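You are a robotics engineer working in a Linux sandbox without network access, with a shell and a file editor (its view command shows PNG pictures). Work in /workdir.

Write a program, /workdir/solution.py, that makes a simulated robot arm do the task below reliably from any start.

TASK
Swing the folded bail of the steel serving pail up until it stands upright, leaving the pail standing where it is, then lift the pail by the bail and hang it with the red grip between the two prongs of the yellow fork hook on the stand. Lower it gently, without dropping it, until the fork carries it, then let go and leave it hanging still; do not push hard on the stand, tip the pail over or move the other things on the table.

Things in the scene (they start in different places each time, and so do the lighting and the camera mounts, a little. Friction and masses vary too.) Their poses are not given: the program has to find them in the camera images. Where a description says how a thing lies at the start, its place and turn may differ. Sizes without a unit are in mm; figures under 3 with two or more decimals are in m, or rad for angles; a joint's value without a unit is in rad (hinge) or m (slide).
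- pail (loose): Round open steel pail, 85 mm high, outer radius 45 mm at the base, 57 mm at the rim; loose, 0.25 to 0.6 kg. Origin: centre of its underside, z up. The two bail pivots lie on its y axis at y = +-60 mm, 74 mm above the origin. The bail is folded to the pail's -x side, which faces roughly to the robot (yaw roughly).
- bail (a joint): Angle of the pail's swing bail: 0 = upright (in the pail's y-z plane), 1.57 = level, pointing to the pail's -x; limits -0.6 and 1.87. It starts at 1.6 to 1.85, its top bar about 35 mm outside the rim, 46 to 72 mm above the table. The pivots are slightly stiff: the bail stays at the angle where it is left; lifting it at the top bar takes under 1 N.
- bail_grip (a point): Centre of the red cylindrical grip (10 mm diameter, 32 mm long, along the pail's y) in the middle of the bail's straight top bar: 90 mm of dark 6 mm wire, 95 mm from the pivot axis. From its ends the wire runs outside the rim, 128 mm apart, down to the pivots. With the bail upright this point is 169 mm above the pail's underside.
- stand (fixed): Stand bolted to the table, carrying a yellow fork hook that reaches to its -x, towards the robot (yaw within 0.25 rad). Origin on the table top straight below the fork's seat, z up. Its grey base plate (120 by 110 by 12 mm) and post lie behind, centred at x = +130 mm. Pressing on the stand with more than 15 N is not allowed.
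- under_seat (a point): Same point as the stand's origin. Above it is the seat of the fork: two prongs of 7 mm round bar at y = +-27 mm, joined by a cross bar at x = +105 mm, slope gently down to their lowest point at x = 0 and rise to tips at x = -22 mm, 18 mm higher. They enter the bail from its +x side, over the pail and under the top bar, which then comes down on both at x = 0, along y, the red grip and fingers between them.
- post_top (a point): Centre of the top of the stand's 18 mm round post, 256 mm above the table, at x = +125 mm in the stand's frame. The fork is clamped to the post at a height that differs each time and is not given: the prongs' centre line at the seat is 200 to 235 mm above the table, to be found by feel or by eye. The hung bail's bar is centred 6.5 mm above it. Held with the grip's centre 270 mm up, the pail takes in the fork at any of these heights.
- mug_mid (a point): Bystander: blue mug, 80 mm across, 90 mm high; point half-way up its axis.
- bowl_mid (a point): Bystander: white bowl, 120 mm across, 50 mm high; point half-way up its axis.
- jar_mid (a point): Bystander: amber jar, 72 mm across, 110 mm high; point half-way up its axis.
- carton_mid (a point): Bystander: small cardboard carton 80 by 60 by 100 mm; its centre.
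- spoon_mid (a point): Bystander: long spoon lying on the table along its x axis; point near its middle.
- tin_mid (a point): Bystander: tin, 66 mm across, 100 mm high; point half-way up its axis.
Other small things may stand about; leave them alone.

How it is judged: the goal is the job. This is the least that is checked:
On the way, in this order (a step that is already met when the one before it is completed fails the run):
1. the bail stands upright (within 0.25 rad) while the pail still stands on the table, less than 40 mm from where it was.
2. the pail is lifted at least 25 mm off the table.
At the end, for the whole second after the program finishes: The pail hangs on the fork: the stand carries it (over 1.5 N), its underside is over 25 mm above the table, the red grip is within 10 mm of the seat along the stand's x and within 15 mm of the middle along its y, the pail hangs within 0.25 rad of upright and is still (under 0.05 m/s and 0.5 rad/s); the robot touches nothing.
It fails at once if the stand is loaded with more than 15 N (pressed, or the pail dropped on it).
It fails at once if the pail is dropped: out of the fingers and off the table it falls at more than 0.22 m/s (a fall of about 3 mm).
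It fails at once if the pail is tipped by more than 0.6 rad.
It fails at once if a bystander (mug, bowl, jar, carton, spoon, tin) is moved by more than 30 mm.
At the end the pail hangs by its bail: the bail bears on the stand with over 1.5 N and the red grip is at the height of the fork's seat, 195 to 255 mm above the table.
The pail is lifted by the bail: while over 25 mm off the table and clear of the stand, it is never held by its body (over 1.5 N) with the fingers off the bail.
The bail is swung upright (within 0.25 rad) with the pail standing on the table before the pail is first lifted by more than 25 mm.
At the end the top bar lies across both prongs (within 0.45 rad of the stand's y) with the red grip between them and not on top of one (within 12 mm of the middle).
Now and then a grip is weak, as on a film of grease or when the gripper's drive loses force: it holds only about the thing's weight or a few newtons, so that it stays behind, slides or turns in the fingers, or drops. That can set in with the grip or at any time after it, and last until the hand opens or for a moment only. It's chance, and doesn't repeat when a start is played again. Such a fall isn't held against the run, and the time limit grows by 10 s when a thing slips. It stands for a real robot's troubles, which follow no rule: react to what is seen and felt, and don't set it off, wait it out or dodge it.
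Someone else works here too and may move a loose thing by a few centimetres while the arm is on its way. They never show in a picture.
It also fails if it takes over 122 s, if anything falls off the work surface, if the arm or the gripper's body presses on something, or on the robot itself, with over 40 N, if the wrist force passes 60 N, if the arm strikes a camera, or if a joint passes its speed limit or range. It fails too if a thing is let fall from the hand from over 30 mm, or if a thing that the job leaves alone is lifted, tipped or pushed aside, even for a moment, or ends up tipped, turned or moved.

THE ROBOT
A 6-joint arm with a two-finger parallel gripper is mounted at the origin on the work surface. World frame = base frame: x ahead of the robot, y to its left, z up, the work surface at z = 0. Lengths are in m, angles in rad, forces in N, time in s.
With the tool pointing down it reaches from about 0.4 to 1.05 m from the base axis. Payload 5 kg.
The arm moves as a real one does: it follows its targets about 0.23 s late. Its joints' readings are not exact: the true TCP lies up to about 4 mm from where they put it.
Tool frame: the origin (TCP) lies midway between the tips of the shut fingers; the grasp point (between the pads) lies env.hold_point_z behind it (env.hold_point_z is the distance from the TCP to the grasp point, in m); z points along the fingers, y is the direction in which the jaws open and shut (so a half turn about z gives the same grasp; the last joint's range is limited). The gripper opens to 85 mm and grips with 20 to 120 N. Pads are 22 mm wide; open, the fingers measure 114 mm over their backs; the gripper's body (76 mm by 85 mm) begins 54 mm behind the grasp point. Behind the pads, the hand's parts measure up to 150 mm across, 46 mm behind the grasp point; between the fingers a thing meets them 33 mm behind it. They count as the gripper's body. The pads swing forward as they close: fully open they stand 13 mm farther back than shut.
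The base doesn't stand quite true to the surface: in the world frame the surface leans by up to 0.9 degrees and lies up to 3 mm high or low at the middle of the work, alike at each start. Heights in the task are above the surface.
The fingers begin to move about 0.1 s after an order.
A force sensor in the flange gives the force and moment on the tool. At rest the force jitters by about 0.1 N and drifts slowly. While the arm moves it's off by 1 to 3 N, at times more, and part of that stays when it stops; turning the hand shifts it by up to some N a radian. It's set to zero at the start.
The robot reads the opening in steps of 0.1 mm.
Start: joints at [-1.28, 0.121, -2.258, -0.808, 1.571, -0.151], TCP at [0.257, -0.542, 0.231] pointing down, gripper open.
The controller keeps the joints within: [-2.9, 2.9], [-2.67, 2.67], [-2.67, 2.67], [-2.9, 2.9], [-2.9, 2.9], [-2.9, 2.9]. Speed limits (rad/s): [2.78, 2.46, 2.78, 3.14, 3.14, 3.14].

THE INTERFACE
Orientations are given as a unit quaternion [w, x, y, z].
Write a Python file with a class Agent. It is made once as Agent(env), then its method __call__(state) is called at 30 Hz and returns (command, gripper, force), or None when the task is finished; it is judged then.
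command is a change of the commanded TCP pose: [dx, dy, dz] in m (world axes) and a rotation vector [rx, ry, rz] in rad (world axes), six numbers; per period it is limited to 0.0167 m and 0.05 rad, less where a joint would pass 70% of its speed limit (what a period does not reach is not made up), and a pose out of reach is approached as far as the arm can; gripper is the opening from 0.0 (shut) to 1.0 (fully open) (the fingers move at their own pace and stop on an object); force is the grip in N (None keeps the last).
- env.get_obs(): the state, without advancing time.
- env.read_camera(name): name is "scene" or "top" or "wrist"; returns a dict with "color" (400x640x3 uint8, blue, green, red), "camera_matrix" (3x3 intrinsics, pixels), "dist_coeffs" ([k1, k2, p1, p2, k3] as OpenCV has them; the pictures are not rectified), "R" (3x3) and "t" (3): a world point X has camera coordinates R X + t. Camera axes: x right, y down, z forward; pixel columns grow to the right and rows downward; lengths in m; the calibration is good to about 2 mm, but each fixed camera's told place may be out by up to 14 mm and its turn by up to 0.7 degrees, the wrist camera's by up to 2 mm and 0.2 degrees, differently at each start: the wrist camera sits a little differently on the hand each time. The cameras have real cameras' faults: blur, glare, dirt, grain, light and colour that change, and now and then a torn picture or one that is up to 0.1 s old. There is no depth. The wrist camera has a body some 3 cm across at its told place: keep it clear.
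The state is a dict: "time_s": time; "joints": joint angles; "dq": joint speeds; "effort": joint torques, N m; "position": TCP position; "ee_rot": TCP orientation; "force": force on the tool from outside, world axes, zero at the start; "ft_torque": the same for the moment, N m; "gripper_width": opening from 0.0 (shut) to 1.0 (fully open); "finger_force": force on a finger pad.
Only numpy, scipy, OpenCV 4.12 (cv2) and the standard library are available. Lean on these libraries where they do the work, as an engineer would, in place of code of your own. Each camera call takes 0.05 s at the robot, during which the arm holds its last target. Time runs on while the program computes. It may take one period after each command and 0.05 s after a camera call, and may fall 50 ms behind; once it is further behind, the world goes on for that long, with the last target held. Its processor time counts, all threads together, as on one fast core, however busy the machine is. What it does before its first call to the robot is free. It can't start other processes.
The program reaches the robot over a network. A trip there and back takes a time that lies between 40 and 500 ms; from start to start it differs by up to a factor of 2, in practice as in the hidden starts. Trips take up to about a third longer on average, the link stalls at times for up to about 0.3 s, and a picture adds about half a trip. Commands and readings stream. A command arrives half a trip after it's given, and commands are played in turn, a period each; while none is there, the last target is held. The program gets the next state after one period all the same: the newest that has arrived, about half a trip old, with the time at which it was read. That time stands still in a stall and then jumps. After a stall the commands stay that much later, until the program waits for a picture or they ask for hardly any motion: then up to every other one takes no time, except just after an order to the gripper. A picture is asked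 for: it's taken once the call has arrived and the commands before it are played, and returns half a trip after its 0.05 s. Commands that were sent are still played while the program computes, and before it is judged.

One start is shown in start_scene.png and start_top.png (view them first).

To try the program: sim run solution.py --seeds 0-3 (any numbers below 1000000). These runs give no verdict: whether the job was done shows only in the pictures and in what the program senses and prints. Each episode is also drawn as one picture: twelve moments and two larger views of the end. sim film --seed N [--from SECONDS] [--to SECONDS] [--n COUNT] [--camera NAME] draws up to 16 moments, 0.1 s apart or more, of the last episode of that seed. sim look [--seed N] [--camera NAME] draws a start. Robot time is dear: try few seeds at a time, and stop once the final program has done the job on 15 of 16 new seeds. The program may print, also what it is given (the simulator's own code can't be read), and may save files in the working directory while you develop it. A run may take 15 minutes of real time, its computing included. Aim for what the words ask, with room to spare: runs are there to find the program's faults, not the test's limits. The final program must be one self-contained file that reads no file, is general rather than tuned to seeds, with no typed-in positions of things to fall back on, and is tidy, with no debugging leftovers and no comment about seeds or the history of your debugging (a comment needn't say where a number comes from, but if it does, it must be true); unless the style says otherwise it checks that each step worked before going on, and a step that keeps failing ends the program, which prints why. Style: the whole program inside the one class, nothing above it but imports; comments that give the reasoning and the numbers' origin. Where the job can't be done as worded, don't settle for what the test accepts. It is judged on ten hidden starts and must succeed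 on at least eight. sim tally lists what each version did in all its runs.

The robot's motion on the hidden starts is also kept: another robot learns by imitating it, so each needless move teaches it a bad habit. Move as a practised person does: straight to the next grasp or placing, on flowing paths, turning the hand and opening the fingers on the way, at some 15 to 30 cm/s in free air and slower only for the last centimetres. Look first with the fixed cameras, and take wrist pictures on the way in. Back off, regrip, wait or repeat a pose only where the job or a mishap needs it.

View /workdir/start_scene.png

View /workdir/start_top.png

```bash
cd /workdir; ls -la; sim --help; sim run --help; sim look --help; sim film --help; nproc; python3 -c "import scipy,numpy;print(scipy.__version__,numpy.__version__)"
```

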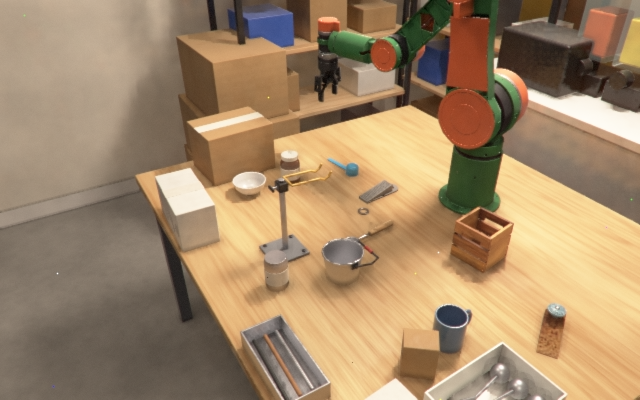

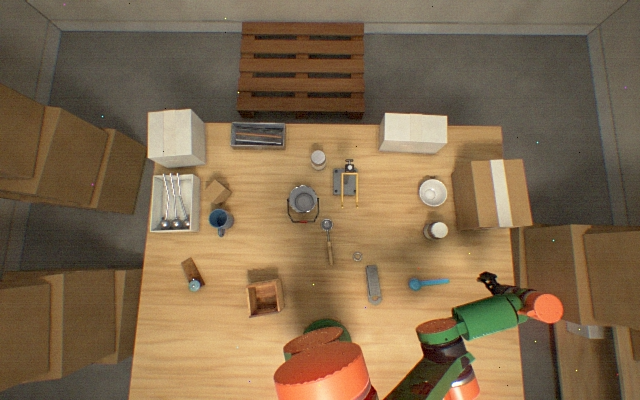

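```text
total 764
drwxr-xr-x  3 agent agent   4096 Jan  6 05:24 .
drwxr-xr-x 23 root  root    4096 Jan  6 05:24 ..
drwxr-xr-x  2 agent agent   4096 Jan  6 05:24 pics
-rw-r--r--  1 agent agent 346301 Jan  1  1970 start_scene.png
-rw-r--r--  1 agent agent 418117 Jan  1  1970 start_top.png
usage: sim [-h] {run,look,film,tally} ...

positional arguments:
  {run,look,film,tally}

options:
  -h, --help            show this help message and exit
usage: sim run [-h] [--seeds SEEDS] [--film] program

positional arguments:
  program

options:
  -h, --help     show this help message and exit
  --seeds SEEDS
  --film
usage: sim look [-h] [--seed SEED] [--camera CAMERA]

options:
  -h, --help       show this help message and exit
  --seed SEED
  --camera CAMERA
usage: sim film [-h] [--seed SEED] [--from START] [--to STOP] [--n N]
                [--camera CAMERA]

options:
  -h, --help       show this help message and exit
  --seed SEED
  --from START
  --to STOP
  --n N
  --camera CAMERA
4
1.16.1 2.3.5
```

```bash
cd /workdir; ls pics; for s in 1 2 3; do sim look --seed $s --camera top; sim look --seed $s --camera scene; done; sim look --seed 1 --camera wrist; ls pics; sim tally
```

```text
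picture: /workdir/pics/look_1.png
picture: /workdir/pics/look_2.png
picture: /workdir/pics/look_3.png
picture: /workdir/pics/look_4.png
picture: /workdir/pics/look_5.png
picture: /workdir/pics/look_6.png
picture: /workdir/pics/look_7.png
look_1.png
look_2.png
look_3.png
look_4.png
look_5.png
look_6.png
look_7.png
no runs yet
```

```bash
cd /workdir; python3 -c "
import cv2,numpy as np
I=[cv2.imread(f'pics/look_{i}.png') for i in range(1,8)]
print([i.shape for i in I])
cv2.imwrite('m.png',np.vstack([np.hstack(I[0:2]),np.hstack(I[2:4]),np.hstack(I[4:6])]))"
```

View /workdir/m.png

View /workdir/pics/look_7.png

```text
[(400, 640, 3), (400, 640, 3), (400, 640, 3), (400, 640, 3), (400, 640, 3), (400, 640, 3), (400, 640, 3)]
```

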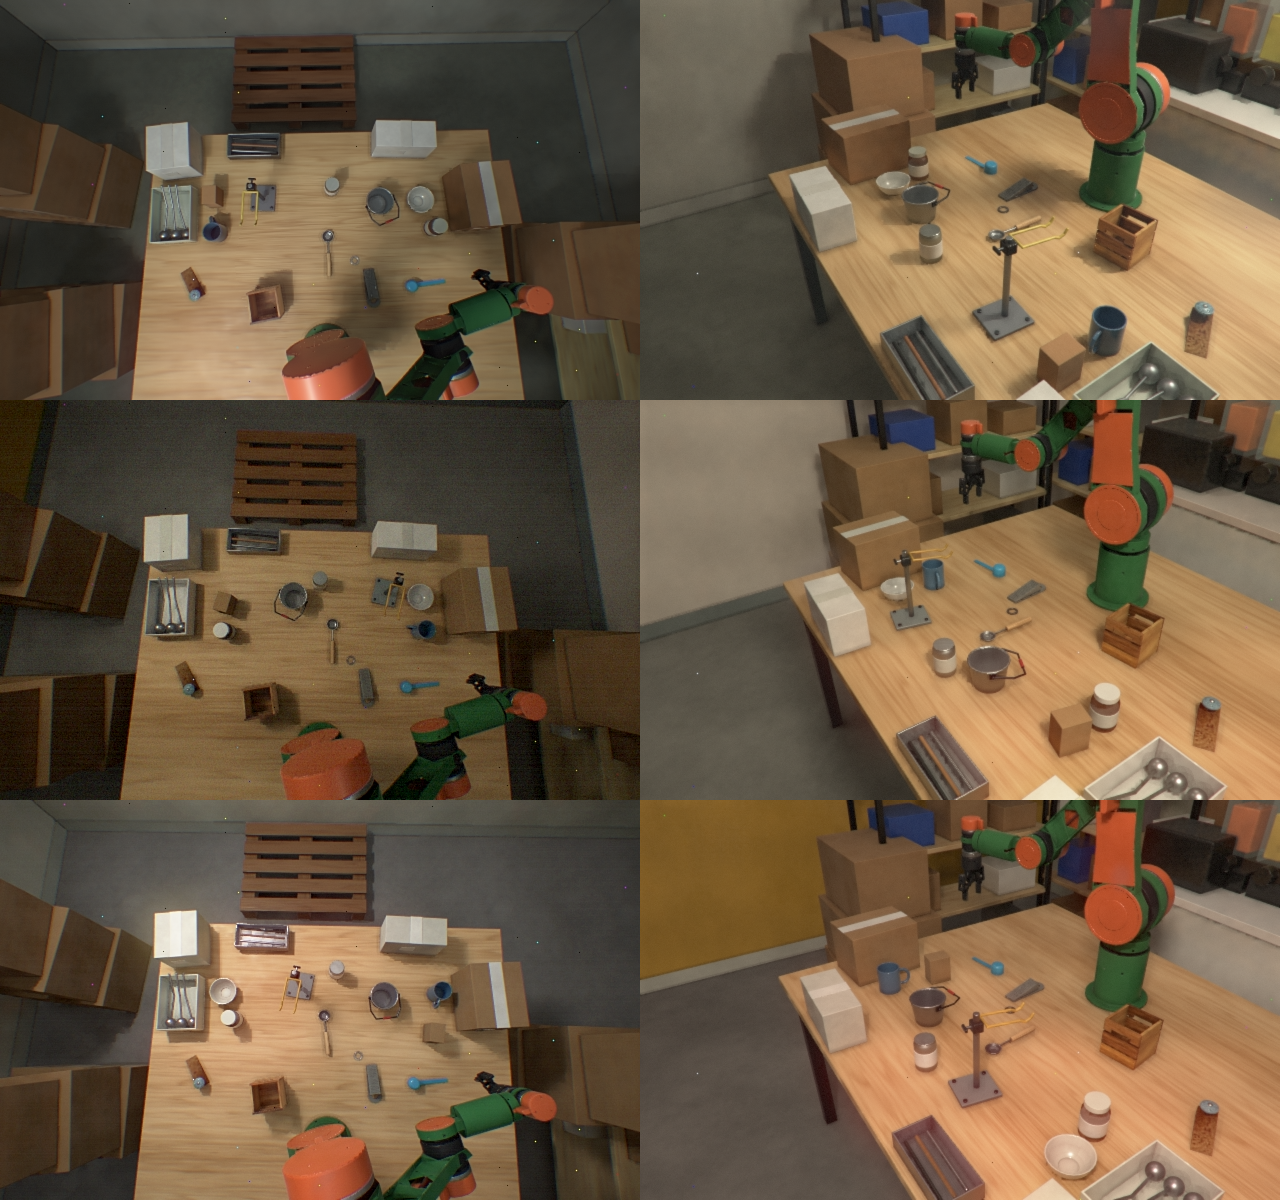

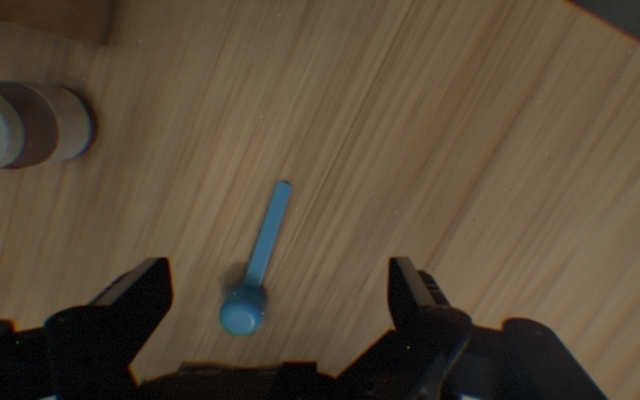

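```bash
cd /workdir; mkdir -p data; cat > probe0.py <<'E'
import numpy as np, pickle, os, time
class Agent:
    def __init__(s, env):
        s.env=env
    def __call__(s, st):
        d={'st':st}; ts=[st['time_s']]
        for n in ['top','scene','wrist']:
            d[n]=s.env.read_camera(n); ts.append(s.env.get_obs()['time_s'])
        k=len([f for f in os.listdir('data') if f.startswith('s_')])
        name='data/s_%d.pkl'%int(d['top']['color'].sum()%1000000)
        pickle.dump(d,open(name,'wb'))
        print(name,ts,s.env.hold_point_z)
        return None
E
time sim run probe0.py --seeds 0-11; python3 -c "
import pickle,glob,numpy as np
np.set_printoptions(precision=4,suppress=True)
from scipy.spatial.transform import Rotation as Ro
for f in sorted(glob.glob('data/s_*'))[:3]:
  d=pickle.load(open(f,'rb'));print(d['st'])
  for n in ['top','scene','wrist']:
    c=d[n];print(n,c.keys(),c['camera_matrix'],c['dist_coeffs'],-c['R'].T@c['t'],c['R'])
  q=d['st']['ee_rot'];R=Ro.from_quat(np.r_[q[1:],q[0]]).as_matrix()
  print(R,R.T@(-c['R'].T@c['t']-d['st']['position']),R.T@c['R'].T)
"
```

```text
seed 0: ran (2.44 s)
  peaks (forces smoothed over 0.04 s; joint_speed as a share of its limit): {'wrist_N': 0.04, 'joint_speed': 0.0}
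  printed:
    data/s_369201.pkl [0.0, 0.275, 0.65, 1.0333] 0.0187
seed 1: ran (2.42 s)
  peaks (forces smoothed over 0.04 s; joint_speed as a share of its limit): {'wrist_N': 0.04, 'joint_speed': 0.0}
  printed:
    data/s_602606.pkl [0.0, 0.2667, 0.6333, 1.0083] 0.0187
seed 2: ran (2.65 s)
  peaks (forces smoothed over 0.04 s; joint_speed as a share of its limit): {'wrist_N': 0.04, 'joint_speed': 0.0}
  printed:
    data/s_378430.pkl [0.0, 0.3167, 0.775, 1.2167] 0.0187
seed 3: ran (2.3 s)
  peaks (forces smoothed over 0.04 s; joint_speed as a share of its limit): {'wrist_N': 0.04, 'joint_speed': 0.0}
  printed:
    data/s_455055.pkl [0.0, 0.2417, 0.575, 0.9083] 0.0187
seed 4: ran (2.62 s)
  peaks (forces smoothed over 0.04 s; joint_speed as a share of its limit): {'wrist_N': 0.04, 'joint_speed': 0.0}
  printed:
    data/s_949799.pkl [0.0, 0.3083, 0.75, 1.1833] 0.0187
seed 5: ran (2.33 s)
  peaks (forces smoothed over 0.04 s; joint_speed as a share of its limit): {'wrist_N': 0.04, 'joint_speed': 0.0}
  printed:
    data/s_299276.pkl [0.0, 0.2417, 0.6, 0.9417] 0.0187
seed 6: ran (2.53 s)
  peaks (forces smoothed over 0.04 s; joint_speed as a share of its limit): {'wrist_N': 0.04, 'joint_speed': 0.0}
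  printed:
    data/s_534739.pkl [0.0, 0.2833, 0.7, 1.1167] 0.0187
seed 7: ran (2.27 s)
  peaks (forces smoothed over 0.04 s; joint_speed as a share of its limit): {'wrist_N': 0.04, 'joint_speed': 0.0}
  printed:
    data/s_202593.pkl [0.0, 0.225, 0.55, 0.8833] 0.0187
seed 8: ran (2.38 s)
  peaks (forces smoothed over 0.04 s; joint_speed as a share of its limit): {'wrist_N': 0.04, 'joint_speed': 0.0}
  printed:
    data/s_460700.pkl [0.0, 0.2667, 0.6167, 0.9833] 0.0187
seed 9: ran (2.25 s)
  peaks (forces smoothed over 0.04 s; joint_speed as a share of its limit): {'wrist_N': 0.04, 'joint_speed': 0.0}
  printed:
    data/s_170211.pkl [0.0, 0.2167, 0.5167, 0.8667] 0.0187
seed 10: ran (2.27 s)
  peaks (forces smoothed over 0.04 s; joint_speed as a share of its limit): {'wrist_N': 0.04, 'joint_speed': 0.0}
  printed:
    data/s_472901.pkl [0.0, 0.2333, 0.55, 0.875] 0.0187
seed 11: ran (2.48 s)
  peaks (forces smoothed over 0.04 s; joint_speed as a share of its limit): {'wrist_N': 0.04, 'joint_speed': 0.0}
  printed:
    data/s_631117.pkl [0.0, 0.2833, 0.675, 1.0667] 0.0187
12 run
{'time_s': 0.0, 'joints': array([-1.2801,  0.1213, -2.2581, -0.808 ,  1.5708, -0.1511]), 'dq': array([-0.0006, -0.0001,  0.    ,  0.0007,  0.0002, -0.0004]), 'effort': array([ -0.2427, -40.7983,  39.5942,  -8.4072,  -0.049 ,   0.0514]), 'position': array([ 0.2565, -0.5423,  0.2311]), 'ee_rot': array([-0.0002,  0.8449, -0.535 , -0.0002]), 'force': array([0., 0., 0.]), 'ft_torque': array([ 0.0009, -0.0023, -0.0022]), 'finger_force': 0.0, 'gripper_width': 0.9998360655737705}
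top dict_keys(['color', 'camera_matrix', 'dist_coeffs', 'R', 't']) [[290.2   0.  323.4]
 [  0.  290.2 203. ]
 [  0.    0.    1. ]] [0. 0. 0. 0. 0.] [0.3812 0.013  1.3123] [[-0.0299 -0.9996 -0.0001]
 [-0.9806  0.0294 -0.194 ]
 [ 0.1939 -0.0057 -0.981 ]]
scene dict_keys(['color', 'camera_matrix', 'dist_coeffs', 'R', 't']) [[504.2222   0.     333.5   ]
 [  0.     504.2222 211.3889]
 [  0.       0.       1.    ]] [-0.0024  0.      0.      0.      0.    ] [1.2071 1.0308 0.9508] [[-0.8547  0.5192 -0.002 ]
 [ 0.2892  0.4729 -0.8323]
 [-0.4311 -0.7119 -0.5543]]
wrist dict_keys(['color', 'camera_matrix', 'dist_coeffs', 'R', 't']) [[360.3333   0.     320.3333]
 [  0.     360.1667 199.8333]
 [  0.       0.       1.    ]] [-0.028   0.0185  0.      0.      0.    ] [ 0.2717 -0.6097  0.3725] [[-0.904  -0.4275  0.0002]
 [-0.4125  0.8724  0.2623]
 [-0.1123  0.2371 -0.965 ]]
[[ 0.4276 -0.904  -0.0002]
 [-0.904  -0.4276  0.0005]
 [-0.0006 -0.0001 -1.    ]] [ 0.0674  0.0151 -0.1415] [[-0.0001 -0.9651 -0.2618]
 [ 1.     -0.0002  0.0003]
 [-0.0003 -0.2618  0.9651]]
{'time_s': 0.0, 'joints': array([-1.2801,  0.1213, -2.2581, -0.808 ,  1.5708, -0.1511]), 'dq': array([-0.0004,  0.0002,  0.0003,  0.0008,  0.0007, -0.0005]), 'effort': array([ -0.218 , -40.7796,  39.5585,  -8.2981,  -0.0405,  -0.0543]), 'position': array([ 0.2565, -0.5423,  0.2311]), 'ee_rot': array([-0.0002,  0.8449, -0.535 , -0.0002]), 'force': array([0., 0., 0.]), 'ft_torque': array([ 0.0045, -0.0016, -0.0042]), 'finger_force': 0.0, 'gripper_width': 0.9998360655737705}
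top dict_keys(['color', 'camera_matrix', 'dist_coeffs', 'R', 't']) [[290.2   0.  323.4]
 [  0.  290.2 203. ]
 [  0.    0.    1. ]] [0. 0. 0. 0. 0.] [ 0.3565 -0.0018  1.2896] [[ 0.0332 -0.9994 -0.0119]
 [-0.9789 -0.0301 -0.2023]
 [ 0.2018  0.0184 -0.9793]]
scene dict_keys(['color', 'camera_matrix', 'dist_coeffs', 'R', 't']) [[504.2222   0.     333.5   ]
 [  0.     504.2222 211.3889]
 [  0.       0.       1.    ]] [-0.0024  0.      0.      0.      0.    ] [1.1966 1.0089 0.9378] [[-0.8442  0.5357 -0.021 ]
 [ 0.3112  0.4578 -0.8328]
 [-0.4365 -0.7096 -0.5531]]
wrist dict_keys(['color', 'camera_matrix', 'dist_coeffs', 'R', 't']) [[360.3333   0.     320.3333]
 [  0.     360.1667 199.8333]
 [  0.       0.       1.    ]] [-0.028   0.0185  0.      0.      0.    ] [ 0.2717 -0.6097  0.3725] [[-0.904  -0.4275  0.0002]
 [-0.4125  0.8724  0.2623]
 [-0.1123  0.2371 -0.965 ]]
[[ 0.4276 -0.904  -0.0002]
 [-0.904  -0.4276  0.0005]
 [-0.0006 -0.0001 -1.    ]] [ 0.0674  0.0151 -0.1415] [[-0.0001 -0.9651 -0.2618]
 [ 1.     -0.0002  0.0003]
 [-0.0003 -0.2618  0.9651]]
{'time_s': 0.0, 'joints': array([-1.2801,  0.1213, -2.2581, -0.808 ,  1.5708, -0.1511]), 'dq': array([ 0.    ,  0.0008, -0.0001,  0.0001,  0.0003, -0.0001]), 'effort': array([ -0.2131, -40.8913,  39.5446,  -8.354 ,  -0.056 ,   0.0183]), 'position': array([ 0.2565, -0.5423,  0.2311]), 'ee_rot': array([-0.0002,  0.8449, -0.535 , -0.0002]), 'force': array([0., 0., 0.]), 'ft_torque': array([-0.0057, -0.002 , -0.0005]), 'finger_force': 0.0, 'gripper_width': 0.9998360655737705}
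top dict_keys(['color', 'camera_matrix', 'dist_coeffs', 'R', 't']) [[290.2   0.  323.4]
 [  0.  290.2 203. ]
 [  0.    0.    1. ]] [0. 0. 0. 0. 0.] [0.3758 0.0211 1.2936] [[-0.0215 -0.9996  0.0156]
 [-0.9835  0.0184 -0.18  ]
 [ 0.1797 -0.0192 -0.9835]]
scene dict_keys(['color', 'camera_matrix', 'dist_coeffs', 'R', 't']) [[504.2222   0.     333.5   ]
 [  0.     504.2222 211.3889]
 [  0.       0.       1.    ]] [-0.0024  0.      0.      0.      0.    ] [1.2145 1.0123 0.9645] [[-0.8642  0.5029  0.0162]
 [ 0.2672  0.486  -0.8321]
 [-0.4264 -0.7147 -0.5544]]
wrist dict_keys(['color', 'camera_matrix', 'dist_coeffs', 'R', 't']) [[360.3333   0.     320.3333]
 [  0.     360.1667 199.8333]
 [  0.       0.       1.    ]] [-0.028   0.0185  0.      0.      0.    ] [ 0.2717 -0.6097  0.3725] [[-0.904  -0.4275  0.0002]
 [-0.4125  0.8724  0.2623]
 [-0.1123  0.2371 -0.965 ]]
[[ 0.4276 -0.904  -0.0002]
 [-0.904  -0.4276  0.0005]
 [-0.0006 -0.0001 -1.    ]] [ 0.0674  0.0151 -0.1415] [[-0.0001 -0.9651 -0.2618]
 [ 1.     -0.0002  0.0003]
 [-0.0003 -0.2618  0.9651]]

real	0m15.107s
user	0m0.026s
sys	0m0.005s
```

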